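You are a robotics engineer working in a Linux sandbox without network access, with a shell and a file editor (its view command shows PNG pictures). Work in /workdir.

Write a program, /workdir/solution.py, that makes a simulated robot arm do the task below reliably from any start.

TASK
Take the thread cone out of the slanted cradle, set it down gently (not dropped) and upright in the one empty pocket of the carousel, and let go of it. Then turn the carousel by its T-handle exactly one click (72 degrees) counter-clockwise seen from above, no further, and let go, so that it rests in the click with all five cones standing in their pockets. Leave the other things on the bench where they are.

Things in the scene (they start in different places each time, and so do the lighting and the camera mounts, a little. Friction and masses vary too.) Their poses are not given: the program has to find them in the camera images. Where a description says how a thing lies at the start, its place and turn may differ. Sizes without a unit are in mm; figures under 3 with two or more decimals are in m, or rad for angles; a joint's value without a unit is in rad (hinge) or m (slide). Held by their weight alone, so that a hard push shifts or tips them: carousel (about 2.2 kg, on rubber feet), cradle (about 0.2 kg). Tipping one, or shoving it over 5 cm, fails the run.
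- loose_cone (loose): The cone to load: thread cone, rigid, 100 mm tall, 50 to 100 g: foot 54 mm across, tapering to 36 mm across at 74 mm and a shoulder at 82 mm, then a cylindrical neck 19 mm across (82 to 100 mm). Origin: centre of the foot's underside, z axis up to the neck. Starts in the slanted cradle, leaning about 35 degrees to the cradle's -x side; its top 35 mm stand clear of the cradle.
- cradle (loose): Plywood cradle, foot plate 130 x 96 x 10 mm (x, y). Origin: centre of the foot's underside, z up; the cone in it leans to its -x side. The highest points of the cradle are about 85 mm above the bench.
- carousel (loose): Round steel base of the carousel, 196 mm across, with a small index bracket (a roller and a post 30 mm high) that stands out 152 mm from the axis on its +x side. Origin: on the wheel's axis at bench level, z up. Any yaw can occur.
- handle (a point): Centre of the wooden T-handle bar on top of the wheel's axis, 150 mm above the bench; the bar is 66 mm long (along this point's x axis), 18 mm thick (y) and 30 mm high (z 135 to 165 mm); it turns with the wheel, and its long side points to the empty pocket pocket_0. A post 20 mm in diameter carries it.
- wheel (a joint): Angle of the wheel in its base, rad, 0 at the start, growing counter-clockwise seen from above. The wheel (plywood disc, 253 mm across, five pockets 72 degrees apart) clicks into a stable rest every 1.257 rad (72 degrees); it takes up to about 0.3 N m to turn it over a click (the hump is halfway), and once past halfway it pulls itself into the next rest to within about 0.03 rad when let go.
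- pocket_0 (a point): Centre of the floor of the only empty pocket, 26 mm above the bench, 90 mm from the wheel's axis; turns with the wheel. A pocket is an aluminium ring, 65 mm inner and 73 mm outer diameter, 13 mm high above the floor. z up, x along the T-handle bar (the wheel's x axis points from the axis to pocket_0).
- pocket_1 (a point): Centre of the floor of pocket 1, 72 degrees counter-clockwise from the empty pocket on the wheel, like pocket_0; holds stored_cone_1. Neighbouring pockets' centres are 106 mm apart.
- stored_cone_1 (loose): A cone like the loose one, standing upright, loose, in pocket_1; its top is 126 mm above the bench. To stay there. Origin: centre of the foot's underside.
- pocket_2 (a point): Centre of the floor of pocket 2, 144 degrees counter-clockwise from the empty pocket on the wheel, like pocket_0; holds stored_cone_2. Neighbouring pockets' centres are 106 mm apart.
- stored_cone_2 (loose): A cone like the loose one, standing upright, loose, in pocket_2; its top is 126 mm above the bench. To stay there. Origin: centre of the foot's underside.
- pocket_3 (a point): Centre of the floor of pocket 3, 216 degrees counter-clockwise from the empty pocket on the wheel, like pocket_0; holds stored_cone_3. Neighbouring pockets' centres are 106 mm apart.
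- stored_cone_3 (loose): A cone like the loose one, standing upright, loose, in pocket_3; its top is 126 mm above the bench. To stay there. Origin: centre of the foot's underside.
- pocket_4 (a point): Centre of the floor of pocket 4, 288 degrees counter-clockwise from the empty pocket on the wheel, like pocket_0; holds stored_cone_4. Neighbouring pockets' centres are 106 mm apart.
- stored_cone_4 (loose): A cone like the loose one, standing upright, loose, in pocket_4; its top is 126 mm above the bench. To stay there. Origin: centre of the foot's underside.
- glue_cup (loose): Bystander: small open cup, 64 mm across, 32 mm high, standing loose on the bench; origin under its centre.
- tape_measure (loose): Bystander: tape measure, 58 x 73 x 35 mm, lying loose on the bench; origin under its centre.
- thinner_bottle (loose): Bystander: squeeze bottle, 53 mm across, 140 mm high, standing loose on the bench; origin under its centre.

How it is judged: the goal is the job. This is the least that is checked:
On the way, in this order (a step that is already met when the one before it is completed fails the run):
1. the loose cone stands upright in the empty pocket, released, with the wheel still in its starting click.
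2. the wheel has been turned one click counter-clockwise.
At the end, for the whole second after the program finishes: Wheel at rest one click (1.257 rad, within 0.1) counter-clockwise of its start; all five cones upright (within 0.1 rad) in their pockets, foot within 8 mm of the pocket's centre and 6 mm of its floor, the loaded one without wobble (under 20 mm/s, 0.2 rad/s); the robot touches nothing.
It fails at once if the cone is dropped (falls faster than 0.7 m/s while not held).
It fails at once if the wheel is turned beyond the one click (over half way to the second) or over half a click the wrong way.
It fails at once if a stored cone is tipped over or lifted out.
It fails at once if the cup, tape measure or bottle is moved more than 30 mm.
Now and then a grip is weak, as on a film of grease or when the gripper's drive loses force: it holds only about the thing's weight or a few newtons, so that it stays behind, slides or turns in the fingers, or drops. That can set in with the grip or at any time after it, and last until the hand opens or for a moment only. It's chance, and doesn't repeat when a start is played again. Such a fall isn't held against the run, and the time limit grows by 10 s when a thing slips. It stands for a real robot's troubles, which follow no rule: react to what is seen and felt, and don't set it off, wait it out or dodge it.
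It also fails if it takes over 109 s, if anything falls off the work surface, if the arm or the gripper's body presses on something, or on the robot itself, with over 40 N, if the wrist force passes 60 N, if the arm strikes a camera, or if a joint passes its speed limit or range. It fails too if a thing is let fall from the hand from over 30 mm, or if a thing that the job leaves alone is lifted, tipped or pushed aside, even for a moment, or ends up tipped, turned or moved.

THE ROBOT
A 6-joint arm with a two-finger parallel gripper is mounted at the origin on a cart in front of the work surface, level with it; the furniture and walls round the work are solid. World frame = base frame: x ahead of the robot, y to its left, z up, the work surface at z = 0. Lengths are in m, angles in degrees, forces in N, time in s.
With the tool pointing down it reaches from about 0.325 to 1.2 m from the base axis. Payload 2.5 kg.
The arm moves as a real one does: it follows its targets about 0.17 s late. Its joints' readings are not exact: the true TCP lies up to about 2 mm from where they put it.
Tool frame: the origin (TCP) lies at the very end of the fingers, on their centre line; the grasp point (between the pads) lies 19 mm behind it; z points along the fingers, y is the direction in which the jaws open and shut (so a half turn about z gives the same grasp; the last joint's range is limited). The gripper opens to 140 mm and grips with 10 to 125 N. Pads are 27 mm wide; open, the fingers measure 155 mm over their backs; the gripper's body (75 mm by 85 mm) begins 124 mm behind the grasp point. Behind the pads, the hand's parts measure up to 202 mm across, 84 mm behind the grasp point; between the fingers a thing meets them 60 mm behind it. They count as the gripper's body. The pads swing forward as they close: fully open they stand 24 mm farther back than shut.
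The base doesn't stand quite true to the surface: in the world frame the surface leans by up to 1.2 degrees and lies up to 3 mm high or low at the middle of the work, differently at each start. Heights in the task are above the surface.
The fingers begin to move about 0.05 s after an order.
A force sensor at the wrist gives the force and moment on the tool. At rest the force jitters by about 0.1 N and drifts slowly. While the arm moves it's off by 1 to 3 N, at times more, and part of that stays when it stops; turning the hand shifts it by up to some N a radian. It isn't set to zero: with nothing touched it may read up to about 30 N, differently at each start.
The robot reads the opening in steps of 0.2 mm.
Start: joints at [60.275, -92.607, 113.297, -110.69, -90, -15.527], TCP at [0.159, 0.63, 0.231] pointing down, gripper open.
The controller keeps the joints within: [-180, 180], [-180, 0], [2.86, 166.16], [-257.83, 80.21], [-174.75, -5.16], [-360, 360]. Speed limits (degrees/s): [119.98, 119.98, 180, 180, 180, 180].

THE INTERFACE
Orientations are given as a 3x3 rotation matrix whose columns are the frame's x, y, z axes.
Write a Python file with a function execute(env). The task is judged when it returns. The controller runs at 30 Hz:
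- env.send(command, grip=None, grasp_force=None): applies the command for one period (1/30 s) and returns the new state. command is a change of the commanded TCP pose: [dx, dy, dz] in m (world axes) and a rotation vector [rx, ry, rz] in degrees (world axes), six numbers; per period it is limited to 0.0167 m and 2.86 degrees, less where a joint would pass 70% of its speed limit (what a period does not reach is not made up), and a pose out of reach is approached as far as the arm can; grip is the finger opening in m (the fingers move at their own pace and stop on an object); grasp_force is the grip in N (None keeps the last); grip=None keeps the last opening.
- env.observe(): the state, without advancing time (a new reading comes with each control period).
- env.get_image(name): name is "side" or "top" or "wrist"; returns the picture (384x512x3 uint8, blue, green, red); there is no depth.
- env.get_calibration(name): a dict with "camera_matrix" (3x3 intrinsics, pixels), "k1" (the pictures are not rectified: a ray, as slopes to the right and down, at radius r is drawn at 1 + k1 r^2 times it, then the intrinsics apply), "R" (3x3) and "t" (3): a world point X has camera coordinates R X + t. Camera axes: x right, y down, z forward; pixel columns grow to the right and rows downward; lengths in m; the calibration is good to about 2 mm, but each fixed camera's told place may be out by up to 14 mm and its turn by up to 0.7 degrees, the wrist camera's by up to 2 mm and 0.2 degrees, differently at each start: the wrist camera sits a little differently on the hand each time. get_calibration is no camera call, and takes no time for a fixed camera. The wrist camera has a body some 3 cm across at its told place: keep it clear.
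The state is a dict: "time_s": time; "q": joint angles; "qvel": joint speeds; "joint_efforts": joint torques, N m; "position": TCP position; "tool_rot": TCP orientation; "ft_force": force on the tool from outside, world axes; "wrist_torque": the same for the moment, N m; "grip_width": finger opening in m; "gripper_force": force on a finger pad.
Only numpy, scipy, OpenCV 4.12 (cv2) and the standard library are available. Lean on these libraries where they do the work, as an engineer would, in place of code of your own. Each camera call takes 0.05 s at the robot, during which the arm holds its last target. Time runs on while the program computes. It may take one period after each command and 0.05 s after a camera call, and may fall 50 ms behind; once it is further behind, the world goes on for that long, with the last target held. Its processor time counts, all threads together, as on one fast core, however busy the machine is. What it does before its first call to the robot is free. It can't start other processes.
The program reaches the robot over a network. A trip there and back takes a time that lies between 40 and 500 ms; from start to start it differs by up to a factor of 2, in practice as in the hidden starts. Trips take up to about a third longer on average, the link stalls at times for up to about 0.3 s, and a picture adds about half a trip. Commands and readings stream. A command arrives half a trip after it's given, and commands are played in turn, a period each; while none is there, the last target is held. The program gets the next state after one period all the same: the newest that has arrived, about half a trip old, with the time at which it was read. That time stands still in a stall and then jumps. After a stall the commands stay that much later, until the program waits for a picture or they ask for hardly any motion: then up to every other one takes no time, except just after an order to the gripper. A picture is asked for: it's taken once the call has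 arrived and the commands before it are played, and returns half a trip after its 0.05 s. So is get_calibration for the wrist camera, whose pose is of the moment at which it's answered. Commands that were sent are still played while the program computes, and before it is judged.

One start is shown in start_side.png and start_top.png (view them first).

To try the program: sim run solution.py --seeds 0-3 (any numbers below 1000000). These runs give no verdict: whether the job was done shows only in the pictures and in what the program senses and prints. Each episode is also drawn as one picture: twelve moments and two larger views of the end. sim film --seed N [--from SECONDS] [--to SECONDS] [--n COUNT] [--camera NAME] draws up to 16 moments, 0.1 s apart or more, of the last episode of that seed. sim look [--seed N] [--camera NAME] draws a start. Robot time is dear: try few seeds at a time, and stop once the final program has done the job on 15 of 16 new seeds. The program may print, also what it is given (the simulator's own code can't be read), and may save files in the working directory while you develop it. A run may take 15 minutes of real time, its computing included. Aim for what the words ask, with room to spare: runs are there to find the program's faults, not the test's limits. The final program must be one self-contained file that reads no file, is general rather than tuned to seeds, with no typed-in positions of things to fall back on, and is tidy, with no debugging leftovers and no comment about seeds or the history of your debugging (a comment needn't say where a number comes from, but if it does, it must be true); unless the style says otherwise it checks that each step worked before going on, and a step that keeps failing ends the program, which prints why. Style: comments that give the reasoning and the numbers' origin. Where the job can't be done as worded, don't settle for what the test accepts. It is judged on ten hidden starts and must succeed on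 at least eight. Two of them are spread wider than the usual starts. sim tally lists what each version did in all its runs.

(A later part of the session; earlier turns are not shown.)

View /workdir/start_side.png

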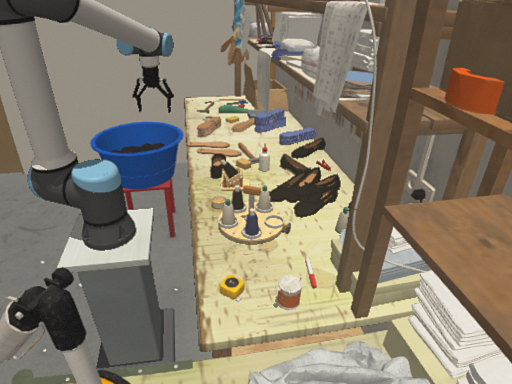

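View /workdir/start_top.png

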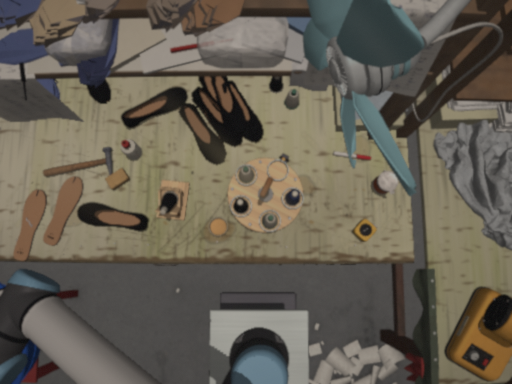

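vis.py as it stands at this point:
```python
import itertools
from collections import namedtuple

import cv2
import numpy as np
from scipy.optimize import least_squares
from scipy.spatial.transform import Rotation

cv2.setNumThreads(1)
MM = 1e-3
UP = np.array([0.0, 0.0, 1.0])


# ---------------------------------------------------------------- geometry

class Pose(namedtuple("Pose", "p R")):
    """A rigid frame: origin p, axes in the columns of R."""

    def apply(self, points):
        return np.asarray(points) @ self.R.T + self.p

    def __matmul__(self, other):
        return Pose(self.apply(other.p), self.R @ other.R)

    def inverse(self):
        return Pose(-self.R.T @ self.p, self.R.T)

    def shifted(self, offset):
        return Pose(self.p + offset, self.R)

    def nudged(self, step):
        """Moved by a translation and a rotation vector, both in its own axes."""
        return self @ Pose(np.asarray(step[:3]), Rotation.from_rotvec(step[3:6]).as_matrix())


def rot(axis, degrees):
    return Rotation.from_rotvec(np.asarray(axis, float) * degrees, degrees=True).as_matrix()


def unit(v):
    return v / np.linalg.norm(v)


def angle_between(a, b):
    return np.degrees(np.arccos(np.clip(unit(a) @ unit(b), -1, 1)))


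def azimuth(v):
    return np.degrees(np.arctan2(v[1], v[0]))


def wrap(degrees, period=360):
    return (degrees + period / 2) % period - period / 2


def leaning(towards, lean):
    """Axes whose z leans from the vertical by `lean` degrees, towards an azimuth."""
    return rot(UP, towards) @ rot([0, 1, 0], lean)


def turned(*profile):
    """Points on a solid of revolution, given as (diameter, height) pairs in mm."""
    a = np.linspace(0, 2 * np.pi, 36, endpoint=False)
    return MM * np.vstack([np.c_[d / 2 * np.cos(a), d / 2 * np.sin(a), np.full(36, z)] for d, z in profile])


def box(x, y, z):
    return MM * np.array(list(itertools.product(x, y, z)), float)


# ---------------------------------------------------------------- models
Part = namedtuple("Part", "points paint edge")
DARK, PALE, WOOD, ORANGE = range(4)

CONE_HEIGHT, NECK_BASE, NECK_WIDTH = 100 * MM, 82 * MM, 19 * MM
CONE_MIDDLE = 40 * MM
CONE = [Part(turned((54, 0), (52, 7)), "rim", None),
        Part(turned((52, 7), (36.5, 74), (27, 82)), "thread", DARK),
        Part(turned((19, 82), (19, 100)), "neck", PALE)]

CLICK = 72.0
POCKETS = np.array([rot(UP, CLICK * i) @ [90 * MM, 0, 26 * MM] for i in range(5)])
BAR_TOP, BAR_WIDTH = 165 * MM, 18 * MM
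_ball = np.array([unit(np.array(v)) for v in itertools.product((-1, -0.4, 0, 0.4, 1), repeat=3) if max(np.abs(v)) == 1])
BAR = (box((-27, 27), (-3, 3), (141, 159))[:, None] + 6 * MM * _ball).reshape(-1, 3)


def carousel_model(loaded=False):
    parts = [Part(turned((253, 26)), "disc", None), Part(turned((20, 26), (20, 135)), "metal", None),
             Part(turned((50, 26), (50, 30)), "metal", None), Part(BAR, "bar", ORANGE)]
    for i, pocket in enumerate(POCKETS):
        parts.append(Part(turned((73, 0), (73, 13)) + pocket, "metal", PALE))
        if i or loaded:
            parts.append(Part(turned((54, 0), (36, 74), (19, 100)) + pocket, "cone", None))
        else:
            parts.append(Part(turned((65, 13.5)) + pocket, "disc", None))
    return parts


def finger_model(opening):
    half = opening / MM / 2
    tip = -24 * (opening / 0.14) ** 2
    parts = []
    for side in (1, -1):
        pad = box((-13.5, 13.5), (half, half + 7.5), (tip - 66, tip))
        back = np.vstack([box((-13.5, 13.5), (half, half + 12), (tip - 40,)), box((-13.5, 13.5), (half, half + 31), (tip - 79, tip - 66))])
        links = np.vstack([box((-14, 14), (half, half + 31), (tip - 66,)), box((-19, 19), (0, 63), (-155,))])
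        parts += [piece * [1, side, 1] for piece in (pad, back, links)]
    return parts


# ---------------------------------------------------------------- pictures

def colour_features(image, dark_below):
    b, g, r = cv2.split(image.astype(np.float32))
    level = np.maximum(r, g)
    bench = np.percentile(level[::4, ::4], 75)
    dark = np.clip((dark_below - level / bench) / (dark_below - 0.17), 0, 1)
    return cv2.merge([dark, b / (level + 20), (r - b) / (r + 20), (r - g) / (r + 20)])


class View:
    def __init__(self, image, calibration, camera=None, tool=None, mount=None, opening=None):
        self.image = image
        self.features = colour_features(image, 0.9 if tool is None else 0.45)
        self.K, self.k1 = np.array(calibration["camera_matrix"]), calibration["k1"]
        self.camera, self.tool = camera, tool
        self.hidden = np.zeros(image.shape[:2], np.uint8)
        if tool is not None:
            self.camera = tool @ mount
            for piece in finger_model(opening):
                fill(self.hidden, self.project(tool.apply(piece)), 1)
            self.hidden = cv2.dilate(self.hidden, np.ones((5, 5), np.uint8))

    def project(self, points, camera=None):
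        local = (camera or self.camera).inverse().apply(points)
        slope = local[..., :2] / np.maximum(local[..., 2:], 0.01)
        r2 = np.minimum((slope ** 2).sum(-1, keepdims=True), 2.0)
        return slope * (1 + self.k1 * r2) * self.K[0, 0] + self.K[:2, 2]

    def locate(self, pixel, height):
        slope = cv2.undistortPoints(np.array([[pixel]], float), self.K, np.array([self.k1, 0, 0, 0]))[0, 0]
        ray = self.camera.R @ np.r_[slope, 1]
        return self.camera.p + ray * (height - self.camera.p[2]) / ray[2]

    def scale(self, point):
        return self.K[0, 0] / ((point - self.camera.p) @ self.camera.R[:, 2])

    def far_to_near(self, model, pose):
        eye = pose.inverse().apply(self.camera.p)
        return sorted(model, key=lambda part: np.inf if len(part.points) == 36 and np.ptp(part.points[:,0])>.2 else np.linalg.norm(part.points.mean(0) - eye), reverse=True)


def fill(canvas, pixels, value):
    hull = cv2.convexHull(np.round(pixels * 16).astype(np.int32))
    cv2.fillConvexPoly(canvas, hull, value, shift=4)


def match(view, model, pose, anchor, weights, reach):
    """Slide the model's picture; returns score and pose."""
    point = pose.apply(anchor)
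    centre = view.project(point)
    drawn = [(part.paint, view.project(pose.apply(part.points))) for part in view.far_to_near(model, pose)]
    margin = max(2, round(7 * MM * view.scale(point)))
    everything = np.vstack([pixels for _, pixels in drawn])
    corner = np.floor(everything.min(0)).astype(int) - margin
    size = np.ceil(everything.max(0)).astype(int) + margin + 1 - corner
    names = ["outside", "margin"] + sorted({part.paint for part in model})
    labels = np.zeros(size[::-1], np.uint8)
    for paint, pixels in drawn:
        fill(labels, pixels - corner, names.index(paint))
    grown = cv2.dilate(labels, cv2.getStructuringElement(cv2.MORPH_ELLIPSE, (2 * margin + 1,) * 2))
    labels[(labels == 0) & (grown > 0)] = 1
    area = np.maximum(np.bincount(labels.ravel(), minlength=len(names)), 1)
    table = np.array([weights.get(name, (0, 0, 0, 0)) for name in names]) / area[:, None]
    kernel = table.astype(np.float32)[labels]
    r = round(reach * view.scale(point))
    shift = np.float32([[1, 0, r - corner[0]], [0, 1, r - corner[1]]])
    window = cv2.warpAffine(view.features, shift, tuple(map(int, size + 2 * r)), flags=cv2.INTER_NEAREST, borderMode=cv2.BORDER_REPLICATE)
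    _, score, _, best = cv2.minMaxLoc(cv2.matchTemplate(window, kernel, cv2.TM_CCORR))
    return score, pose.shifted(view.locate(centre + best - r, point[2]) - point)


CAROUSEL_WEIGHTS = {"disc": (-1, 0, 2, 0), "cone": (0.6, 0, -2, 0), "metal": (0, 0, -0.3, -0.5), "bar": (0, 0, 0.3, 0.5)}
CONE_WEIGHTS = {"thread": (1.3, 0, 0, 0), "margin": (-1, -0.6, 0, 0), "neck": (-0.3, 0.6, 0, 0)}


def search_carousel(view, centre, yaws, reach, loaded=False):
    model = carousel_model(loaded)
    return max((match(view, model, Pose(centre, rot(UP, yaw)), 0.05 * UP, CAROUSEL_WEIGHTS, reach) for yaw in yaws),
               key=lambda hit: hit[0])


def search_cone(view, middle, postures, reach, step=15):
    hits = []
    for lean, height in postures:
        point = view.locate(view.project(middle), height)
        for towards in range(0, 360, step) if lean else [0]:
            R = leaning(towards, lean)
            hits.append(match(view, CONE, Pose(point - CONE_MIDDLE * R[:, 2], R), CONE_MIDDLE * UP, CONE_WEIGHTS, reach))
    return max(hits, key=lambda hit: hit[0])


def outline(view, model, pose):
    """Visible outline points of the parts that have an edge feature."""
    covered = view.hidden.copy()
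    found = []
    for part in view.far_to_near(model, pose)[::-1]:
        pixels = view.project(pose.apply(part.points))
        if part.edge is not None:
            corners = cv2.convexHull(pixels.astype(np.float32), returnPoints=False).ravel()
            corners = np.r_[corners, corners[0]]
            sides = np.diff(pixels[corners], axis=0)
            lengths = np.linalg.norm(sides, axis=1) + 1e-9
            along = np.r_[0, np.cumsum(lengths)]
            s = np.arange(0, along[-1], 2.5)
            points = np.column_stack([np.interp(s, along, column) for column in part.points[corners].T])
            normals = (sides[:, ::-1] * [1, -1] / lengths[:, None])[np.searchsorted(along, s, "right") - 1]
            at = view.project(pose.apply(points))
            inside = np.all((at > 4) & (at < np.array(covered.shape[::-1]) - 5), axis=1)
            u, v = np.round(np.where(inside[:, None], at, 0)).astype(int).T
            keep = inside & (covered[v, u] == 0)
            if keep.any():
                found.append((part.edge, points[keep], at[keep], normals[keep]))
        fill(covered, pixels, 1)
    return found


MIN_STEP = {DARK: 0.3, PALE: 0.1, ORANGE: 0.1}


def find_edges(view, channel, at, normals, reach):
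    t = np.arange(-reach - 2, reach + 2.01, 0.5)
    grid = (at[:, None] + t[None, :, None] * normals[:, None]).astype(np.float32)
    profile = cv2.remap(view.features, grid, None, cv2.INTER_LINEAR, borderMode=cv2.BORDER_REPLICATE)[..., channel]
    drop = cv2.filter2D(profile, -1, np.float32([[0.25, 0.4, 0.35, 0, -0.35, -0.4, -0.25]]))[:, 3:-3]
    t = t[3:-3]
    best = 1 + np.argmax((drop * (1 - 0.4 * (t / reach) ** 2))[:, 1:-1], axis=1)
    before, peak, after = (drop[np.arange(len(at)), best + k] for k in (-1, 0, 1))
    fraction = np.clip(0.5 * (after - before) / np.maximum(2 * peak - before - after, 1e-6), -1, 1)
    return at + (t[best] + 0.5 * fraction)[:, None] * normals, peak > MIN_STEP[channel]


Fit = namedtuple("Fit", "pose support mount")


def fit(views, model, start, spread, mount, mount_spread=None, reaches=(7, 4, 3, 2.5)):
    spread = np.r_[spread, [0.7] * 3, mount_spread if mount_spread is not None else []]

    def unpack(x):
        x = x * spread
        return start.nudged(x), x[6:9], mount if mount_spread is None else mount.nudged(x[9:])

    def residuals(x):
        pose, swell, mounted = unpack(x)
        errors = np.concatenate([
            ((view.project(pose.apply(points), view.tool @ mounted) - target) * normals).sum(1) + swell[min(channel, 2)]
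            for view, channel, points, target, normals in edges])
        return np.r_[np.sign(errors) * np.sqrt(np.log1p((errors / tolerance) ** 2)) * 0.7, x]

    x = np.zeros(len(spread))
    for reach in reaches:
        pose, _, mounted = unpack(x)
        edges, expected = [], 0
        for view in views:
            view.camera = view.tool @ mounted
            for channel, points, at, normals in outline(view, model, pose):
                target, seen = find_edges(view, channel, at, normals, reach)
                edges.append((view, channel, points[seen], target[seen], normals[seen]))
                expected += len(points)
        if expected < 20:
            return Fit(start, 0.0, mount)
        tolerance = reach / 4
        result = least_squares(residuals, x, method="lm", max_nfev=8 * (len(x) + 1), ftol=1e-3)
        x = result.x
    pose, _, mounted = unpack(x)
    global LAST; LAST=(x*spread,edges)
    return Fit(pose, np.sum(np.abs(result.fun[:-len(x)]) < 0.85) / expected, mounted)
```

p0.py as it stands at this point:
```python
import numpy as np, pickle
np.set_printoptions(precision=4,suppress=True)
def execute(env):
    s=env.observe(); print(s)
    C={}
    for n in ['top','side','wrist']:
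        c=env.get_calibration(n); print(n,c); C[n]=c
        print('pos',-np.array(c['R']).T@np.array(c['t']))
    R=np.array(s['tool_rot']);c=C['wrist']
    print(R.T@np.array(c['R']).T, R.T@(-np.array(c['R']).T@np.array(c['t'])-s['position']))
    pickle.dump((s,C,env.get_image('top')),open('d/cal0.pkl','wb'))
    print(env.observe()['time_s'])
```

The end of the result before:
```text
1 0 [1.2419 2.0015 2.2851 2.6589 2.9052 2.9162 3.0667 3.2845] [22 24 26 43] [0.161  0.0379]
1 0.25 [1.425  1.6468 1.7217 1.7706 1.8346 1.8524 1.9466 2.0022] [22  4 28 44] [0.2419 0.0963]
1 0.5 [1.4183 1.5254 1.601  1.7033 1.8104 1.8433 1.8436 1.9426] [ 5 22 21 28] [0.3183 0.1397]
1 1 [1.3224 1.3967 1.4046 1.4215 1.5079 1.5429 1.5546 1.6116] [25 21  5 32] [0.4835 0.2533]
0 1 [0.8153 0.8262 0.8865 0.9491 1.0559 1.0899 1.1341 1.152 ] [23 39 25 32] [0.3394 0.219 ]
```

```bash
cd /workdir; cat > solution.py <<'E'
"""Load the thread cone into the carousel's empty pocket, then turn the carousel one click.

The top camera gives the carousel's rough place. Everything else is measured with the wrist
camera, by fitting the outlines of simple solid models to its pictures. The cone is held by its
neck, set down by touch, and looked for again if it slips. Each step is checked before the next.

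Lengths are in m (model sizes in mm), angles in degrees, forces in N.
"""
import itertools
from collections import namedtuple

import cv2
import numpy as np
from scipy.optimize import least_squares
from scipy.spatial.transform import Rotation, Slerp

cv2.setNumThreads(1)  # Processor time counts over all threads, so more of them gain nothing.

MM = 1e-3
RATE = 30  # control periods per second
ACROSS, UP = np.array([0.0, 1.0, 0.0]), np.array([0.0, 0.0, 1.0])


class Setback(Exception):
    """A step did not work; it may be tried again after a new look at the scene."""


class GiveUp(Exception):
    """The job cannot be finished."""


# ------------------------------------------------------------------------------- geometry

class Pose(namedtuple("Pose", "p R")):
    """A rigid frame: origin p, axes in the columns of R."""

    @property
    def axis(self):
        return self.R[:, 2]

    @property
    def yaw(self):
        return azimuth(self.R[:, 0])

    def apply(self, points):
        return np.asarray(points) @ self.R.T + self.p

    def __matmul__(self, other):
        return Pose(self.apply(other.p), self.R @ other.R)

    def inverse(self):
        return Pose(-self.R.T @ self.p, self.R.T)

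    def shifted(self, offset):
        return Pose(self.p + offset, self.R)

    def turned(self, R, pivot):
        """Rotated by R about a point, both given in this frame."""
        return self @ Pose(pivot - R @ pivot, R)

    def nudged(self, step, pivot=np.zeros(3)):
        """Moved by a shift and a rotation vector (rad), both given in this frame."""
        return self.turned(Rotation.from_rotvec(step[3:6]).as_matrix(), pivot).shifted(self.R @ step[:3])


def rot(axis, degrees):
    return Rotation.from_rotvec(axis * degrees, degrees=True).as_matrix()


def unit(v):
    return v / np.linalg.norm(v)


def angle_between(a, b):
    return np.degrees(np.arccos(np.clip(unit(a) @ unit(b), -1, 1)))


def rotation_between(a, b):
    """Rotation vector, in degrees and world axes, that takes pose a's axes to pose b's."""
    return Rotation.from_matrix(b.R @ a.R.T).as_rotvec(degrees=True)


def azimuth(v):
    return np.degrees(np.arctan2(v[1], v[0]))


def wrap(degrees):
    return (degrees + 180) % 360 - 180


def pointing_down(yaw):
    return rot(UP, yaw) @ np.diag([1.0, -1.0, -1.0])


def lathe(*profile):
    """Points on a solid of revolution, given as (diameter, height) pairs in mm."""
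    a = np.linspace(0, 2 * np.pi, 36, endpoint=False)
    return MM * np.vstack([np.c_[d / 2 * np.cos(a), d / 2 * np.sin(a), np.full(len(a), z)] for d, z in profile])


def box(x, y, z):
    """All combinations of the given coordinates, which are in mm."""
    return MM * np.array(list(itertools.product(x, y, z)), float)


# --------------------------------------------------------------------------------- models
# A model is a list of convex parts. `edge` names the colour feature that drops across the
# part's outline; parts without one only hide others. Sizes are from the task unless noted.

Part = namedtuple("Part", "name points edge")
DARK, PALE, ORANGE, WOOD = range(4)

# Where the black winding begins and ends was measured in wrist pictures.
CONE = [Part("foot", lathe((54, 0), (52, 7)), None),
        Part("thread", lathe((52, 7), (36.5, 74), (27, 82)), DARK),
        Part("neck", lathe((19, 82), (19, 100)), PALE)]
CONE_MIDDLE, NECK = 40 * MM * UP, 92 * MM * UP
NECK_WIDTH = 19 * MM

# Postures in which the cone is looked for: (lean, height of its middle above the bench).
IN_CRADLE = [(35, 0.08)]  # the height as measured with the wrist camera
ANYHOW = IN_CRADLE + [(0, 0.05), (65, 0.05), (97, 0.023), (97, 0.06)]  # 97: on its tapered side

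CLICK = 72.0
POCKETS = np.array([rot(UP, CLICK * i) @ [90 * MM, 0, 26 * MM] for i in range(5)])
BAR_CENTRE, BAR_WIDTH = 150 * MM * UP, 18 * MM


def carousel_model(loaded):
    ball = np.array([unit(v) for v in box(*[(-5, -2, 0, 2, 5)] * 3) if np.abs(v).max() > 4 * MM])
    bar = box((-27, 27), (-3, 3), (141, 159))[:, None] + 6 * MM * ball  # the bar's edges are rounded
    parts = [Part("bar", bar.reshape(-1, 3), ORANGE), Part("post", lathe((20, 26), (20, 135)), None)]
    parts += [Part("ring", lathe((73, 0), (73, 13)) + pocket, PALE) for pocket in POCKETS]
    parts += [Part("cone", lathe((54, 0), (36, 74), (19, 100)) + pocket, None)
              for pocket in POCKETS[0 if loaded else 1:]]
    return parts


def finger_tip(opening):
    """Tool z of the finger tips, in mm: they swing back on an arc, by 24 mm when fully open."""
    return -24 * (opening / 0.14) ** 2


def finger_pieces(opening):
    """Convex pieces around pads and links, in the tool frame; they cover the fingers in the pictures."""
    half, tip = opening / MM / 2, finger_tip(opening)
    knuckle = box((-14, 14), (half, half + 31), (tip - 66,))
    pieces = [box((-13.5, 0, 13.5), (half, half + 7.5), (tip, tip - 20, tip - 66)),
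              np.vstack([box((-13.5, 13.5), (half, half + 12), (tip - 40,)), knuckle]),
              np.vstack([knuckle, box((-19, 19), (half, half + 31), (tip - 90,)), box((-19, 19), (0, 63), (-155,))])]
    return [piece * [1, side, 1] for piece in pieces for side in (1, -1)]


# --------------------------------------------------------------------------------- vision

def colour_features(image, dark_below):
    """DARK is relative to the exposure; the others are colour ratios, which shadows hardly change.

    The 20 grey levels added to each denominator keep noise in black areas from counting as colour.
    """
    b, g, r = cv2.split(image.astype(np.float32))
    level = np.maximum(r, g)
    relative = level / np.percentile(level[::4, ::4], 75)
    dark = np.clip((dark_below - relative) / (dark_below - 0.17), 0, 1)
    return cv2.merge([dark, b / (level + 20), (r - g) / (r + 20), (r - b) / (r + 20)])


def camera_pose(calibration):
    return Pose(np.array(calibration["t"]), np.array(calibration["R"])).inverse()


def fill(canvas, pixels, value):
    cv2.fillConvexPoly(canvas, cv2.convexHull(np.round(pixels * 16).astype(np.int32)), value, shift=4)


class View:
    """A picture with its camera model."""

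    def __init__(self, image, calibration, camera, dark_below):
        self.features = colour_features(image, dark_below)
        self.K, self.k1 = np.array(calibration["camera_matrix"]), calibration["k1"]
        self.camera = camera

    def project(self, points, camera=None):
        local = (camera or self.camera).inverse().apply(points)
        slope = local[..., :2] / np.maximum(local[..., 2:], 0.01)
        r2 = np.minimum((slope ** 2).sum(-1, keepdims=True), 2.0)  # capped, or far points would fold back in
        return slope * (1 + self.k1 * r2) * self.K[0, 0] + self.K[:2, 2]

    def locate(self, pixel, height):
        """The point at a given height that a pixel shows."""
        slope = cv2.undistortPoints(np.array([[pixel]], float), self.K, np.array([self.k1, 0, 0, 0]))[0, 0]
        ray = self.camera.R @ np.r_[slope, 1]
        return self.camera.p + ray * (height - self.camera.p[2]) / ray[2]

    def sample(self, pixels):
        return cv2.remap(self.features, pixels.astype(np.float32), None, cv2.INTER_LINEAR,
                         borderMode=cv2.BORDER_REPLICATE)

    def pixels_per_metre(self, point):
        return self.K[0, 0] / ((point - self.camera.p) @ self.camera.axis)

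    def near_to_far(self, model, pose):
        return sorted(model, key=lambda part: np.linalg.norm(pose.apply(part.points.mean(0)) - self.camera.p))


class WristView(View):
    """A wrist picture, with the tool's pose and a mask of what the hand hides."""

    def __init__(self, image, calibration, tool, mount, opening):
        # The winding shows at about 0.1 of the bench's brightness, shadows at 0.4 or more.
        super().__init__(image, calibration, tool @ mount, dark_below=0.45)
        self.tool, self.opening = tool, opening
        hidden = np.zeros(image.shape[:2], np.uint8)
        for piece in finger_pieces(opening):
            fill(hidden, self.project(tool.apply(piece)), 1)
        self.hidden = cv2.dilate(hidden, np.ones((5, 5), np.uint8))


def search_carousel(view, around, reach):
    """Rough pose of the carousel: four dull spots on a circle, with wood between them and in the fifth place.

    The score is the worst wood spot against the worst cone spot, so one strong patch cannot fake it.
    """
    cell, height = 4 * MM, 0.05
    steps = np.arange(-reach - 0.11, reach + 0.11, cell)
    x, y = np.meshgrid(around[0] + steps, around[1] + steps, indexing="ij")
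    plan = view.sample(view.project(np.dstack([x, y, np.full_like(x, height)])))
    wood = cv2.GaussianBlur(plan[..., WOOD] - 0.15 * plan[..., DARK], (0, 0), 0.01 / cell)
    border = int(0.11 / cell)
    inner = len(steps) - 2 * border

    def seen_at(spots):
        return [wood[i:i + inner, j:j + inner] for i, j in border + np.round(spots[:, :2] / cell).astype(int)]

    yaws = np.arange(0, 360, 3)
    scores = []
    for yaw in yaws:
        pockets = POCKETS @ rot(UP, yaw).T
        gaps = 1.1 * POCKETS @ rot(UP, yaw + CLICK / 2).T
        scores.append(np.min(seen_at(gaps) + seen_at(pockets[:1]), 0) - np.max(seen_at(pockets[1:]), 0))
    k, i, j = np.unravel_index(np.argmax(scores), np.shape(scores))
    return Pose(np.array([x[border + i, 0], y[0, border + j], 0.0]), rot(UP, yaws[k]))


def search_bar(view, carousel, turns):
    """The carousel pose, of those turned by `turns`, that puts the bar's top where the picture is orange."""
    top = box(range(-28, 29, 4), (-6, 0, 6), (163,))
    poses = [carousel.turned(rot(UP, turn), np.zeros(3)) for turn in turns]
    return max(poses, key=lambda pose: view.sample(view.project(pose.apply(top))[None])[..., ORANGE].mean())


def match_cone(view, pose, reach):
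    """Slide a drawing of the cone over the picture by up to `reach`; returns the best score and pose.

    It scores a dark body and a pale neck against a margin that is neither: up to about 1.4.
    """
    weights = {"margin": (-1, -0.6, 0, 0), "foot": (0, 0, 0, 0), "thread": (1.3, 0, 0, 0), "neck": (-0.3, 0.6, 0, 0)}
    labels = {name: i for i, name in enumerate(weights, 1)}
    middle = pose.apply(CONE_MIDDLE)
    margin, slide = (max(1, round(size * view.pixels_per_metre(middle))) for size in (7 * MM, reach))
    drawn = [(part.name, view.project(pose.apply(part.points))) for part in view.near_to_far(CONE, pose)[::-1]]
    left, top, width, height = cv2.boundingRect(np.vstack([pixels for _, pixels in drawn]).astype(np.float32))
    corner, size = np.array([left, top]) - margin, np.array([width, height]) + 2 * margin
    drawing = np.zeros(size[::-1], np.uint8)
    for name, pixels in drawn:
        fill(drawing, pixels - corner, labels[name])
    grown = cv2.dilate(drawing, cv2.getStructuringElement(cv2.MORPH_ELLIPSE, (2 * margin + 1,) * 2))
    drawing[(drawing == 0) & (grown > 0)] = labels["margin"]
    area = np.maximum(np.bincount(drawing.ravel(), minlength=len(labels) + 1), 1)
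    kernel = (np.array([(0, 0, 0, 0), *weights.values()]) / area[:, None]).astype(np.float32)[drawing]
    window = view.sample(np.dstack(np.meshgrid(*map(np.arange, size + 2 * slide))) + corner - slide)
    _, score, _, best = cv2.minMaxLoc(cv2.matchTemplate(window, kernel, cv2.TM_CCORR))
    return score, pose.shifted(view.locate(view.project(middle) + best - slide, middle[2]) - middle)


def search_cone(view, near, postures, reach):
    """The best-matching cone pose around a point, over the postures and all directions of lean."""
    hits = []
    for lean, height in postures:
        middle = view.locate(view.project(near), height)
        for towards in range(0, 360, 15) if lean else [0]:
            R = rot(UP, towards) @ rot(ACROSS, lean)
            hits.append(match_cone(view, Pose(middle - R @ CONE_MIDDLE, R), reach))
    return max(hits, key=lambda hit: hit[0])


def dark_spots(view, height):
    """Places of dark blobs about as wide as the cone, the most distinct first."""
    dark = np.ascontiguousarray(view.features[..., DARK])
    scale = view.pixels_per_metre(view.locate(view.K[:2, 2], height))
    blob = cv2.GaussianBlur(dark, (0, 0), 0.014 * scale) - cv2.GaussianBlur(dark, (0, 0), 0.035 * scale)
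    rows, columns = np.nonzero((blob == cv2.dilate(blob, np.ones((21, 21)))) & (blob > 0.15) & (view.hidden == 0))
    return [view.locate((columns[i], rows[i]), height) for i in np.argsort(-blob[rows, columns])]


def outline(view, model, pose):
    """The model's visible outline: per part, its feature, model points, their pixels and outward normals."""
    covered = view.hidden.copy()
    for part in view.near_to_far(model, pose):
        pixels = view.project(pose.apply(part.points))
        if part.edge is not None:
            corners = cv2.convexHull(pixels.astype(np.float32), returnPoints=False).ravel()
            corners = np.r_[corners, corners[0]]
            sides = np.diff(pixels[corners], axis=0)
            lengths = np.linalg.norm(sides, axis=1) + 1e-9
            along = np.r_[0, np.cumsum(lengths)]
            s = np.arange(0, along[-1], 2.5)  # about the blur's width, so that samples are independent
            points = np.column_stack([np.interp(s, along, column) for column in part.points[corners].T])
            normals = (sides[:, ::-1] * [1, -1] / lengths[:, None])[np.searchsorted(along, s, "right") - 1]
            at = view.project(pose.apply(points))
            inside = np.all((at > 4) & (at < np.array(covered.shape[::-1]) - 5), axis=1)
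            u, v = np.round(np.where(inside[:, None], at, 0)).astype(int).T
            keep = inside & (covered[v, u] == 0)
            if keep.any():
                yield part.edge, points[keep], at[keep], normals[keep]
        fill(covered, pixels, 1)


def pad_outline(view):
    """The inner edges of the two pads' tips, as outline() gives them: they tie the camera to the jaws."""
    for side in (1, -1):
        points = box(range(-10, 11, 2), (side * view.opening / MM / 2,), (finger_tip(view.opening),))
        at = view.project(view.tool.apply(points))
        inwards = view.project(view.tool.apply(points - side * MM * ACROSS)) - at
        yield DARK, points, at, inwards / np.linalg.norm(inwards, axis=1, keepdims=True)


def find_edges(view, feature, at, normals, reach):
    """Along each normal, within `reach` pixels: where the feature drops most, and whether it drops clearly."""
    t = np.arange(-reach - 2, reach + 2.01, 0.5)
    profile = np.ascontiguousarray(view.sample(at[:, None] + t[None, :, None] * normals[:, None])[..., feature])
    drop = cv2.filter2D(profile, -1, np.float32([[0.25, 0.4, 0.35, 0, -0.35, -0.4, -0.25]]))[:, 3:-3]
    t = t[3:-3]
    best = 1 + np.argmax((drop * (1 - 0.4 * (t / reach) ** 2))[:, 1:-1], axis=1)  # nearer edges preferred
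    before, peak, after = (drop[np.arange(len(at)), best + k] for k in (-1, 0, 1))
    vertex = np.clip(0.5 * (after - before) / np.maximum(2 * peak - before - after, 1e-6), -1, 1)
    return at + (t[best] + 0.5 * vertex)[:, None] * normals, peak > (0.3 if feature == DARK else 0.1)


Fit = namedtuple("Fit", "pose support mount")
MOUNT_SPREAD = [2 * MM] * 3 + [0.004] * 3  # the wrist camera's stated errors: 2 mm and 0.2 degrees


def fit(views, model, start, spread, mount, pivot=np.zeros(3), calibrate=False, reaches=(8, 5, 3, 2.5)):
    """Fit a model's pose to the edges in wrist pictures, searching ever closer to its outline.

    `spread` is the expected error of `start`: three shifts and three turns (rad) about `pivot`, in its
    own axes. With `calibrate` the camera's mount is fitted too. Blur moves each feature's edges in or
    out by a fraction of a pixel; that is fitted as well, or it would pass for a change of distance.
    `support` is the share of the visible outline that ends up within about a pixel of an edge.
    """
    spread = np.r_[spread, [0.4] * 3, MOUNT_SPREAD if calibrate else []]

    def unpack(x):
        x = x * spread
        return start.nudged(x, pivot), x[6:9], mount.nudged(x[9:]) if calibrate else mount

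    def residuals(x, edges, tolerance):
        pose, swell, mounted = unpack(x)
        errors = np.concatenate([
            ((view.project((view.tool if on_tool else pose).apply(points), view.tool @ mounted) - found)
             * normals).sum(1) + swell[feature] for view, on_tool, feature, points, found, normals in edges])
        # Cauchy's loss on the edges alone: the priors, x, must stay quadratic.
        return np.r_[np.sign(errors) * np.sqrt(np.log1p((errors / tolerance) ** 2)), x]

    x = np.zeros(len(spread))
    for reach in reaches:
        pose, _, mounted = unpack(x)
        edges, expected = [], 0
        for view in views:
            view.camera = view.tool @ mounted
            for on_tool, lines in ((False, outline(view, model, pose)), (True, pad_outline(view) if calibrate else ())):
                for feature, points, at, normals in lines:
                    found, clear = find_edges(view, feature, at, normals, reach)
                    edges.append((view, on_tool, feature, points[clear], found[clear], normals[clear]))
                    expected += len(points)
        if expected < 15:
            return Fit(start, 0.0, mount)
        result = least_squares(residuals, x, args=(edges, reach / 4), ftol=1e-3, max_nfev=8)
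        x = result.x
    pose, _, mounted = unpack(x)
    return Fit(pose, np.sum(np.abs(result.fun[:-len(x)]) < 1.2) / expected, mounted)


# -------------------------------------------------------------------------------- the arm

def joint_angles(tool):
    """Joints 1 to 5 for a tool pose, in the arm's starting configuration, or None if out of reach.

    The link lengths are a UR10e's, which with a 243 mm tool reproduce the arm's own readings.
    """
    shoulder_height, upper, fore, offset, wrist, hand = 0.1807, 0.6127, 0.57155, 0.17415, 0.11985, 0.3596
    centre = tool.p - hand * tool.axis
    radius = np.hypot(*centre[:2])
    if radius < offset + 0.05:
        return None
    q1 = np.arctan2(centre[1], centre[0]) - np.arcsin(offset / radius)
    ahead, left = np.array([np.cos(q1), np.sin(q1), 0]), np.array([-np.sin(q1), np.cos(q1), 0])
    link = unit(np.cross(left, tool.axis))
    end = centre + wrist * link - shoulder_height * UP
    x, z = end @ ahead, end[2]
    q3 = np.arccos(np.clip((x * x + z * z - upper ** 2 - fore ** 2) / (2 * upper * fore), -1, 1))
    q2 = -np.arctan2(z, x) - np.arctan2(fore * np.sin(q3), upper + fore * np.cos(q3))
    q4 = -np.pi / 2 - np.arctan2(link[2], -link @ ahead) - q2 - q3
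    return np.degrees([q1, q2, q3, q4, -np.arccos(tool.axis @ left)])


def reachable(tool):
    """Inside the controller's joint limits by 8 degrees, and by 20 from the wrist's singular poses."""
    q = joint_angles(tool)
    return q is not None and np.all((q > [-172, -172, 11, -250, -160]) & (q < [172, -8, 158, 72, -20]))


class Arm:
    """Smooth guarded motion, gripping and wrist pictures, over a link that reports late."""

    def __init__(self, env):
        self.env = env
        self.state = env.observe()
        self.target = self.pose
        self.calibration = env.get_calibration("wrist")
        self.mount = self.pose.inverse() @ camera_pose(self.calibration)
        self.opening, self.grip_force = 0.14, 30.0

    @property
    def pose(self):
        return Pose(np.array(self.state["position"]), np.array(self.state["tool_rot"]))

    @property
    def force(self):
        return np.array(self.state["ft_force"])

    @property
    def width(self):
        return self.state["grip_width"]

    def step(self, target):
        command = np.r_[target.p - self.target.p, rotation_between(self.target, target)]
        self.state = self.env.send(command, grip=self.opening, grasp_force=self.grip_force)
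        self.target = target

    def wait(self, seconds, watch=None):
        """Hold still; returns the mean force reading of the last few periods."""
        forces = []
        for _ in range(round(seconds * RATE)):
            self.step(self.target)
            forces.append(self.force)
            if watch:
                watch()
        return np.mean(forces[-4:], axis=0)

    def settle(self, watch=None):
        """Wait until the readings show the arm at rest (at most 2 s); returns the force reading there."""
        for _ in range(20):
            force = self.wait(0.1, watch)
            if np.linalg.norm(self.pose.p - self.target.p) < 0.3 * MM and np.abs(self.state["qvel"]).max() < 0.6:
                break
        return force

    def move(self, *poses, speed=0.35, guard=15.0, watch=None):
        """Move through the poses; a change of force above `guard` (it strays by some N) is a collision.

        0.35 m/s and 80 degrees/s keep the joints under the 70% at which the controller clips commands.
        A 0.5 s window smooths start, stop and corners, which it cuts by up to about 25 mm.
        """
        poses = [self.target, *poses]
        times = np.cumsum([0] + [max(np.linalg.norm(b.p - a.p) / speed, np.linalg.norm(rotation_between(a, b)) / 80,
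                                     1 / RATE) for a, b in zip(poses, poses[1:])])
        window = np.hanning(RATE // 2 + 2)[1:-1]
        ticks = np.linspace(0, times[-1], int(np.ceil(times[-1] * RATE)) + 1)
        ticks = np.pad(ticks, len(window) - 1, mode="edge")

        def smooth(values):
            return np.convolve(values, window / window.sum(), "valid")[1:]

        path = np.column_stack([smooth(np.interp(ticks, times, column)) for column in np.array([p.p for p in poses]).T])
        turns = Slerp(times, Rotation.from_matrix([p.R for p in poses]))(np.clip(smooth(ticks), 0, times[-1]))
        before = self.force
        for p, R in zip(path, turns.as_matrix()):
            self.step(Pose(p, R))
            if np.linalg.norm(self.force - before) > guard:
                raise Setback("the hand met something")
            if watch:
                watch()

    def grip(self, opening, force=None):
        """Order an opening, and wait until the readings show that the fingers have moved and stopped."""
        self.opening, self.grip_force = opening, force or self.grip_force
        widths = [self.width]
        for _ in range(25):
            self.wait(0.1)
            widths.append(self.width)
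            stopped = len(widths) > 2 and np.ptp(widths[-3:]) < 0.5 * MM and abs(widths[-1] - widths[0]) > 3 * MM
            if stopped or abs(self.width - opening) < 1 * MM:
                break

    def look(self, watch=None):
        """A wrist picture at rest. It is taken after the commands before it, which outlast the arm's lag."""
        for _ in range(3):
            self.wait(0.35, watch)
            image = self.env.get_image("wrist")
            self.state = self.env.observe()
            if np.abs(self.state["qvel"]).max() < 0.8:
                break
        if np.linalg.norm(self.pose.p - self.target.p) > 1 * MM:
            self.target = self.pose  # The controller clipped a command, and it never makes that up.
        return WristView(image, self.calibration, self.pose, self.mount, self.width)


# -------------------------------------------------------------------------------- the job

TRAVEL_HEIGHT = 0.21    # finger tips 45 mm above the handle, the tallest thing in the work area
OVERVIEW_HEIGHT = 0.33  # from here a picture spans about 0.9 m of the bench
CARRY_HEIGHT = 0.19     # the cone's foot 25 mm above the handle
WIDE, NARROW = 0.14, 0.05  # openings: out of the camera's way; 15 mm clear on each side of neck or bar
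GOOD_FIT = 0.6          # least support for a fit to be believed; right ones reach 0.8 to 1
CONE_SPREAD = [0.01] * 3 + [0.15, 0.15, 1e-4]  # a cone's spin does not show, so it is held fixed


class Job:
    def __init__(self, env):
        self.env = env
        self.arm = Arm(env)
        self.carousel = None   # the wheel's frame as it stood at the start
        self.cradle = None     # where the cone's middle was at the start
        self.last_seen = None  # where the loose cone was last seen or felt

    def report(self, text):
        print(f"{self.arm.state['time_s']:5.1f} s  {text}")

    def run(self):
        overview = self.survey()
        self.load(overview)
        self.index()

    # ---- getting about

    def travel(self, *poses):
        """Go to the poses, first backing out along the fingers and up if the hand is low."""
        here, way_out = self.arm.target, []
        if here.p[2] < TRAVEL_HEIGHT - 0.02:
            backed = here.shifted(-0.04 * here.axis)
            self.arm.move(backed, speed=0.12, guard=np.inf)
            way_out = [backed.shifted(max(TRAVEL_HEIGHT - backed.p[2], 0) * UP)]
        self.arm.move(*way_out, *poses)

    def look_down_on(self, point, yaw, height=TRAVEL_HEIGHT):
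        """A picture with the camera straight above a point."""
        R = pointing_down(yaw)
        tool = Pose(np.r_[(point - R @ self.arm.mount.p)[:2], height], R)
        while not reachable(tool):
            tool = tool.shifted(0.02 * unit((self.carousel.p - tool.p) * [1, 1, 0]))
        self.travel(tool)
        return self.arm.look()

    def effort(self, tool):
        """Cost of turning the hand to a pose; it also favours the middle of the last joint's range."""
        turn = wrap(tool.yaw - self.arm.target.yaw)
        return abs(turn) + 0.3 * abs(self.arm.state["q"][5] - turn)

    def clearance(self, tool, opening, cradle=False):
        """Least distance from the hand and its camera to the carousel, and to the cradle if asked."""
        hand = np.vstack(finger_pieces(opening) + [box((-38, 0, 38), (-43, 0, 43), (-143, -190, -243)),
                                                   box(*[(-20, 20)] * 3) + self.arm.mount.p])
        points = tool.apply(hand)
        posts = [(self.carousel.p, 127, 39), (self.carousel.p, 34, 165)]  # centre, radius, height
        for pocket in self.carousel.apply(POCKETS[1:]):
            posts += [(pocket, 27, 70), (pocket, 22, 108), (pocket, 12, 126)]
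        if cradle:
            posts += [(self.cradle, 50, 85), (self.cradle, 75, 10)]
        return min(np.maximum(np.linalg.norm((points - centre)[:, :2], axis=1) - radius * MM,
                              points[:, 2] - self.carousel.p[2] - height * MM).min()
                   for centre, radius, height in posts)

    # ---- measuring

    def survey(self):
        """Measure the carousel, and with it the camera's mount; returns the first, widest picture.

        Errors of the mount turn with the hand and the carousel does not, so pictures at
        different yaws and heights tell them apart.
        """
        calibration = self.env.get_calibration("top")
        # The top picture can be hazy, so here darkness is graded over nearly the whole range.
        top = View(self.env.get_image("top"), calibration, camera_pose(calibration), dark_below=0.9)
        self.carousel = search_carousel(top, top.locate(top.K[:2, 2], 0), 0.35)
        on_the_way = 0.15 * np.sign(self.arm.target.p[1] - self.carousel.p[1]) * ACROSS
        views = [self.look_down_on(self.carousel.p + on_the_way, 0, OVERVIEW_HEIGHT)]
        for yaws in ((-60, 60), (90, -30)):
            views[1:] = [self.look_down_on(self.carousel.p, yaw) for yaw in yaws]
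            start = search_carousel(views[1], self.carousel.p, 0.06)
            start = fit(views[1:2], carousel_model(False), start, [0.01, 0.01, 0.003, 0.01, 0.01, 0.1], self.arm.mount).pose
            result = fit(views, carousel_model(False), start, [0.005] * 3 + [0.012, 0.012, 0.05], self.arm.mount,
                         calibrate=True, reaches=(6, 4, 2.5))
            self.report(f"carousel at {result.pose.p.round(4)}, yaw {result.pose.yaw:.1f}, support {result.support:.2f}")
            if result.support > GOOD_FIT:
                self.carousel, self.arm.mount = result.pose, result.mount
                return views[0]
        raise GiveUp("the carousel could not be measured")

    def measure_wheel(self, view, loaded):
        """The wheel's frame now, and the angle by which it has turned since the start."""
        start = search_bar(view, self.carousel, np.arange(-45, 130, 2.5))
        result = fit([view], carousel_model(loaded), start, [0.004, 0.004, 3e-4, 0.001, 0.001, 0.05], self.arm.mount)
        if result.support < GOOD_FIT:
            raise Setback("the wheel could not be measured")
        return result.pose, wrap(result.pose.yaw - self.carousel.yaw)

    def fit_cone(self, views, start, spread=CONE_SPREAD):
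        return fit(views, CONE, start, spread, self.arm.mount, pivot=NECK)

    def spot_cone(self, view, postures):
        """The loose cone's rough pose in a picture, or None. The stored cones are passed over."""
        view.camera = view.tool @ self.arm.mount
        stored = [view.locate(pixel, 0.05) for pixel in view.project(self.carousel.apply(POCKETS[1:] + CONE_MIDDLE))]
        spots = [spot for spot in dark_spots(view, 0.05) if np.linalg.norm(stored - spot, axis=1).min() > 0.03]
        if self.cradle is not None:  # It fell on the way; cones far off that way are the workshop's own.
            way = np.linspace(self.cradle, self.carousel.p, 10)
            spots = [spot for spot in spots if np.linalg.norm(way - spot, axis=1).min() < 0.3]
        hits = sorted((search_cone(view, spot, postures, 0.015) for spot in spots[:6]), key=lambda hit: -hit[0])
        for score, pose in hits[:2]:
            result = self.fit_cone([view], pose)
            if score > 0.7 and result.support > GOOD_FIT:
                return result.pose
        return None

    def find_cone(self, view):
        """Search for the loose cone, starting with a given picture; returns its pose and the pictures used."""
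        postures = IN_CRADLE if self.cradle is None else ANYHOW
        centre = self.carousel.p if self.last_seen is None else self.last_seen
        side = 0.25 * np.sign(self.arm.target.p[1] - centre[1] + 0.2) * ACROSS
        vantages = [centre + offset for offset in (side, side + [0.12, 0, 0], side - [0.12, 0, 0], -side)]
        cone = self.spot_cone(view, postures)
        while cone is None:
            if not vantages:
                raise GiveUp("the loose cone is nowhere to be seen")
            view = self.look_down_on(vantages.pop(0), 0, OVERVIEW_HEIGHT)
            cone = self.spot_cone(view, postures)
        # One picture leaves the distance unsure; a closer one from aside settles it.
        self.last_seen = middle = cone.apply(CONE_MIDDLE)
        aside = unit((middle - view.camera.p) * [1, 1, 0]) * 0.04
        views = [view, self.look_down_on(middle + aside, self.arm.target.yaw)]
        cone = self.fit_cone(views, match_cone(views[1], cone, 0.025)[1])
        self.report(f"cone at {cone.pose.p.round(4)}, leaning {angle_between(cone.pose.axis, UP):.1f}, "
                    f"support {cone.support:.2f}")
        if cone.support < GOOD_FIT:
            raise Setback("two pictures of the cone disagree")
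        if self.cradle is None:
            self.cradle = cone.pose.apply(CONE_MIDDLE)
        return cone.pose, views

    def measure_in_hand(self, view, expected):
        """The cone's pose in the tool frame. Between flat pads it can only slide, and pivot about the jaws' axis."""
        spread = [1 * MM, 0.5 * MM, 3 * MM, 0.02, 0.1, 1e-4]
        result = self.fit_cone([view], view.tool @ expected, spread)
        if result.support < 0.8:
            others = [self.fit_cone([view], view.tool @ expected.turned(rot(ACROSS, swing), NECK), spread)
                      for swing in range(-60, 61, 8)]
            result = max([result, *others], key=lambda candidate: candidate.support)
        held = view.tool.inverse() @ result.pose
        self.report(f"in hand: turned {angle_between(held.axis, expected.axis):.1f}, neck moved "
                    f"{((held.apply(NECK) - expected.apply(NECK)) / MM).round(1)} mm, support {result.support:.2f}")
        return held if result.support > GOOD_FIT else expected

    # ---- loading the cone

    @staticmethod
    def grasp(pitch):
        """The cone's pose in the tool frame, for fingers at `pitch` to its axis; the jaws' axis is its y.

        In line, the tips stop 4 mm short of the shoulder. At a slant the leading corner of each pad
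        passes 7 mm above the axis, so that the other corner stays clear of what the cone lies on.
        """
        R = rot(ACROSS, -pitch) @ pointing_down(0)
        if pitch == 0:
            return Pose(-R @ (86 * MM * UP), R)
        return Pose(np.array([13.5 * MM, 0, 0]) - R @ np.array([7 * MM, 0, 84 * MM]), R)

    def plan_setting_down(self, held):
        """The tool pose that stands the held cone in the pocket with most room and least turning, or None."""
        tools = [self.carousel @ Pose(POCKETS[0], rot(UP, spin)) @ held.inverse() for spin in range(0, 360, 15)]
        rated = [(self.clearance(tool, NARROW), tool) for tool in tools
                 if reachable(tool) and reachable(tool.shifted(CARRY_HEIGHT * UP))]
        rated = [(self.effort(tool) - 8 * min(room / MM, 25), tool) for room, tool in rated if room > 6 * MM]
        return min(rated, key=lambda entry: entry[0])[1] if rated else None

    def plan_grasp(self, cone):
        """Returns the tool pose for gripping the neck, and the cone's pose in that tool frame.

        In line with the cone if it leans little, with one pad under the neck: its weight then cannot
        swivel it. A lying cone is taken at a slant, and the hand is tilted the other way to stand it up.
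        """
        lean = angle_between(cone.axis, UP)
        upright = Pose(cone.p, rot(UP, azimuth(cone.axis)) @ rot(ACROSS, lean))  # its -x side is uppermost
        if lean < 50:
            options = [(0, spin, 0 if spin % 180 == 90 or lean < 10 else 200) for spin in range(0, 360, 30)]
        else:
            options = [(pitch, 180 + roll, 10 * abs(lean - pitch - 42) + 8 * abs(roll))
                       for pitch in (20, 35, 45, 55, 62) for roll in (0, -12, 12) if lean - pitch < 55]
        in_cradle = np.linalg.norm(cone.apply(CONE_MIDDLE) - self.cradle) < 0.04
        plans = []
        for pitch, spin, cost in options:
            held = self.grasp(pitch)
            tool = upright @ Pose(np.zeros(3), rot(UP, spin)) @ held.inverse()
            approach = tool.shifted(-0.06 * tool.axis)
            if reachable(tool) and reachable(approach) and reachable(approach.shifted(0.15 * UP)):
                room = min(self.clearance(pose, NARROW, not in_cradle) for pose in (tool, approach))
                if room > 0:
                    plans.append((cost + self.effort(tool) - 20 * min(room / MM, 10), tool, held))
        for _, tool, held in sorted(plans, key=lambda plan: plan[0]):
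            if self.plan_setting_down(held):
                return tool, held
        raise GiveUp("the cone lies where the hand cannot take it")

    def check_hold(self):
        if self.arm.width < NECK_WIDTH - 5 * MM:
            raise Setback("the cone slipped out of the fingers")
        self.last_seen = self.arm.pose.p

    def pick(self, cone, views):
        """Grip the cone by its neck and lift it clear; returns its pose in the tool frame."""
        arm = self.arm
        tool, held = self.plan_grasp(cone)
        approach = tool.shifted(-0.06 * tool.axis)
        arm.opening = 0.08  # leaves the whole cone in view between the fingers
        self.travel(approach.shifted(max(TRAVEL_HEIGHT - approach.p[2], 0) * UP), approach)
        result = self.fit_cone(views + [arm.look()], tool @ held)
        self.report(f"cone from close by: moved {((result.pose.apply(NECK) - cone.apply(NECK)) / MM).round(1)} mm, "
                    f"support {result.support:.2f}")
        if result.support < GOOD_FIT:
            raise Setback("the cone is not where it seemed")
        tool = result.pose @ held.inverse()
        arm.opening = NARROW
        arm.move(tool.shifted(-0.03 * tool.axis), tool, speed=0.07, guard=8)
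        arm.wait(0.2)
        arm.grip(0.0, 40)
        self.report(f"gripped {arm.width / MM:.1f} mm")
        if abs(arm.width - NECK_WIDTH) > 3 * MM:
            raise Setback("the fingers did not close on the neck")
        # Out along its axis, past the cradle's low walls; a lying cone goes straight up.
        way_out = result.pose.axis if angle_between(result.pose.axis, UP) < 50 else UP
        arm.move(tool.shifted(0.05 * way_out + 0.01 * UP), speed=0.12, watch=self.check_hold)
        return held

    def place(self, held):
        """Carry the cone to the pocket, line it up by sight, lower it by touch and let go."""
        arm = self.arm
        tool = self.plan_setting_down(held)
        hover = 0.03  # the foot 17 mm above the ring
        high = tool.shifted((CARRY_HEIGHT - POCKETS[0, 2]) * UP)
        lifted = arm.target.shifted((CARRY_HEIGHT - (arm.target @ held).p[2] - 0.02) * UP)
        arm.move(lifted, high, watch=self.check_hold)
        arm.move(tool.shifted(hover * UP), speed=0.2, guard=8, watch=self.check_hold)
        view = arm.look(self.check_hold)
        self.check_hold()
        held = self.measure_in_hand(view, held)
        cone = arm.target @ held
        righting = Rotation.align_vectors([self.carousel.axis], [cone.axis])[0].as_matrix()
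        tool = Pose(self.carousel.apply(POCKETS[0]), righting @ cone.R) @ held.inverse()
        arm.move(tool.shifted(0.02 * UP), tool.shifted(4 * MM * UP), speed=0.05, guard=8, watch=self.check_hold)
        self.touch_down(tool)
        arm.grip(NARROW)

    def touch_down(self, tool):
        """Creep down until the floor pushes back. At 4 mm/s the link's delay adds at most about 3 mm."""
        arm = self.arm
        free = arm.settle(self.check_hold)
        while arm.force[2] - free[2] < 2.0:
            if arm.target.p[2] < tool.p[2] - 8 * MM:
                raise Setback("the pocket's floor was not felt")
            arm.step(arm.target.shifted(-4 * MM / RATE * UP))
            self.check_hold()
        contact = arm.pose
        self.report(f"touched {(contact.p[2] - tool.p[2]) / MM:.1f} mm above the expected height")
        arm.step(Pose(contact.p, arm.target.R))

    def handle_yaw(self, wheel):
        """Of the two hand yaws that suit the bar, the one that is less effort."""
        return min((wheel.yaw, wheel.yaw + 180), key=lambda yaw: self.effort(Pose(wheel.p, pointing_down(yaw))))

    def look_at_wheel(self):
        self.travel(self.arm.target.shifted(max(TRAVEL_HEIGHT - self.arm.target.p[2], 0) * UP))
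        self.arm.opening = WIDE
        return self.look_down_on(self.carousel.p, self.handle_yaw(self.carousel))

    def is_seated(self, view, wheel):
        """Whether the loose cone stands in its pocket.

        The foot has 5.5 mm of play; on the 13 mm ring it would lean by over 13 degrees.
        """
        seat = wheel @ Pose(POCKETS[0], np.eye(3))
        result = fit([view], CONE, seat, [4 * MM, 4 * MM, 1 * MM, 0.1, 0.1, 1e-4], self.arm.mount)
        offset, lean = np.linalg.norm(result.pose.p - seat.p), angle_between(result.pose.axis, seat.axis)
        self.report(f"in the pocket: {offset / MM:.1f} mm off centre, leaning {lean:.1f}, support {result.support:.2f}")
        return result.support > GOOD_FIT and offset < 7.5 * MM and lean < 5.5

    def load(self, view):
        for _ in range(4):
            try:
                self.place(self.pick(*self.find_cone(view)))
            except Setback as setback:
                self.report(setback)
                self.arm.grip(NARROW)
            view = self.look_at_wheel()
            if self.is_seated(view, self.carousel):
                return view
            view = self.look_down_on(self.last_seen, 0, OVERVIEW_HEIGHT)
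        raise GiveUp("the cone could not be loaded")

    # ---- turning the wheel

    def turn(self, wheel, angle):
        """Grip the bar, turn it by an angle about the wheel's axis, and let go."""
        arm = self.arm
        flip = wrap(self.handle_yaw(wheel) - wheel.yaw)
        # The tips reach 7 mm below the bar's middle, 8 mm short of the post, which is wider than the bar.
        grasp = Pose(BAR_CENTRE - 7 * MM * UP, pointing_down(flip))
        tool = wheel @ grasp
        arm.opening = NARROW
        self.travel(tool.shifted(0.05 * UP))
        arm.move(tool, speed=0.08, guard=8)
        free = arm.settle()
        arm.grip(0.0, 40)
        self.report(f"gripped the bar, {arm.width / MM:.1f} mm")
        if abs(arm.width - BAR_WIDTH) > 3 * MM:
            raise Setback("the fingers did not close on the bar")
        give = np.zeros(3)
        for share in (1 - np.cos(np.linspace(0, np.pi, 3 * RATE))) / 2:
            push = (arm.force - free) * [1, 1, 0]
            give += 0.1 * MM / RATE * np.sign(push) * np.maximum(np.abs(push) - 3, 0)
            arm.step((wheel.turned(rot(UP, share * angle), np.zeros(3)) @ grasp).shifted(give))
        arm.wait(0.4)
        arm.grip(NARROW)

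    def index(self):
        view = self.arm.look()
        for attempts_left in (3, 2, 1, 0):
            try:
                wheel, angle = self.measure_wheel(view, loaded=True)
                self.report(f"wheel at {angle:.1f} degrees, base moved {((wheel.p - self.carousel.p) / MM).round(1)} mm")
                if abs(angle - CLICK) < 4:
                    if not self.is_seated(view, wheel):
                        raise GiveUp("the wheel is turned, but the cone no longer stands in its pocket")
                    return
                if attempts_left:
                    self.turn(wheel, CLICK - angle)
            except Setback as setback:
                self.report(setback)
                self.arm.grip(NARROW)
            self.travel(self.arm.target.shifted(max(TRAVEL_HEIGHT - self.arm.target.p[2], 0) * UP))
            self.arm.opening = WIDE
            view = self.look_down_on(self.carousel.p, self.arm.target.yaw)
        raise GiveUp("the wheel could not be turned")


def execute(env):
    job = Job(env)
    try:
        job.run()
        job.report("done: the cone is loaded and the wheel rests one click on")
    except (GiveUp, Setback) as reason:
        job.report(f"stopped: {reason}")
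E
cat > mkdev.py <<'E'
import sys
src=open('solution.py').read()
extra=open(sys.argv[1]).read() if len(sys.argv)>1 else ''
open('dev.py','w').write(src+'''
import pickle,traceback,time
_execute=execute
_views=[];_fits=[]
_wv=WristView.__init__
def _init(self,image,cal,tool,mount,opening):
    _wv(self,image,cal,tool,mount,opening); self.idx=len(_views); _views.append((image,cal,tuple(tool),tuple(mount),opening))
WristView.__init__=_init
_fit=fit
def fit(views,model,*a,**k):
    r=_fit(views,model,*a,**k); _fits.append(([v.idx for v in views],len(model),tuple(r.pose),r.support,tuple(r.mount),tuple(a[0]))); return r
class Rec:
    def __init__(s,e): s.e=e;s.log=[]
    def __getattr__(s,n): return getattr(s.e,n)
    def send(s,c,**k):
        r=s.e.send(c,**k); s.log.append((r,k,c)); return r
'''+extra+'''
def execute(env):
    r=Rec(env)
    try: _execute(r)
    except Exception: print(traceback.format_exc())
    finally:
        key=int(abs(env.get_calibration('top')['t'][0])*1e6); print('key',key)
        pickle.dump((_views,_fits,r.log),open('d/run_%d.pkl'%key,'wb'))
''')
E
cat > t6.py <<'E'
from solution import *
import pickle
out,log=pickle.load(open('d/ex_34069.pkl','rb'))
for o in out[1:4]: s=o[3];print(joint_angles(Pose(s['position'],s['tool_rot'])),s['q'])
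def fk(q):
    d,a=[.1807,0,0,.17415,.11985,.3596],[0,-.6127,-.57155,0,0,0];al=[np.pi/2,0,0,np.pi/2,-np.pi/2,0];T=np.diag([-1.,-1,1,1])
    for i in range(6):
        c,s_=np.cos(q[i]),np.sin(q[i]);ca,sa=np.cos(al[i]),np.sin(al[i])
        T=T@np.array([[c,-s_*ca,s_*sa,a[i]*c],[s_,c*ca,-c*sa,a[i]*s_],[0,sa,ca,d[i]],[0,0,0,1]])
    return Pose(T[:3,3],T[:3,:3])
for q in ([10,-100,130,-150,-60,0],[10,-80,100,-70,-120,0]): print(joint_angles(fk(np.radians(q))),q)
for p in (0,45):
    h=Job.grasp(p);print(h.p,h.axis,h.apply(NECK))
    t=Pose(np.array([0,0,.027]),rot(ACROSS,97))@Pose(np.zeros(3),rot(UP,180))@h.inverse();print(t.p,t.R.round(2),t.apply(box((-13.5,13.5),(0,),(0,))))
E
python3 t6.py
```

```text
[  60.26024413  -92.64703261  113.33846271 -110.69329164  -90.00024953] [  60.27396782  -92.60782303  113.29895703 -110.68927241  -90.00024908
  -15.53024865]
[  13.58968593 -102.03337241  111.12461139  -99.08856763  -90.00116946] [  13.60513105 -101.9858072   111.07401859  -99.09088242  -90.00117018
   13.60598108]
[  10.52599141  -99.36187906  123.70699179 -114.34364242  -90.00251795] [  10.54188323  -99.31570294  123.67038706 -114.35615373  -90.00251835
   10.54549435]
[  10. -100.  130.  -90.  -60.] [10, -100, 130, -150, -60, 0]
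[  10.  -80.  100. -150. -120.] [10, -80, 100, -70, -120, 0]
[0.    0.    0.086] [ 0.  0. -1.] [ 0.     0.    -0.006]
[0.08535897 0.         0.01651924] [[ 0.12 -0.   -0.99]
 [ 0.    1.    0.  ]
 [ 0.99 -0.    0.12]] [[ 8.37137329e-02 -1.65327318e-18  3.11986342e-03]
 [ 8.70042052e-02  1.65327318e-18  2.99186095e-02]]
[-0.05084672  0.          0.05444722] [ 0.70710678  0.         -0.70710678] [ 0.01420711  0.         -0.0106066 ]
[ 7.35888170e-02 -3.11787917e-19  1.53993683e-02] [[ 0.79 -0.   -0.62]
 [ 0.    1.    0.  ]
 [ 0.62 -0.    0.79]] [[ 6.29506718e-02 -1.48082859e-18  7.08793838e-03]
 [ 8.42269621e-02  8.57252759e-19  2.37107982e-02]]
```

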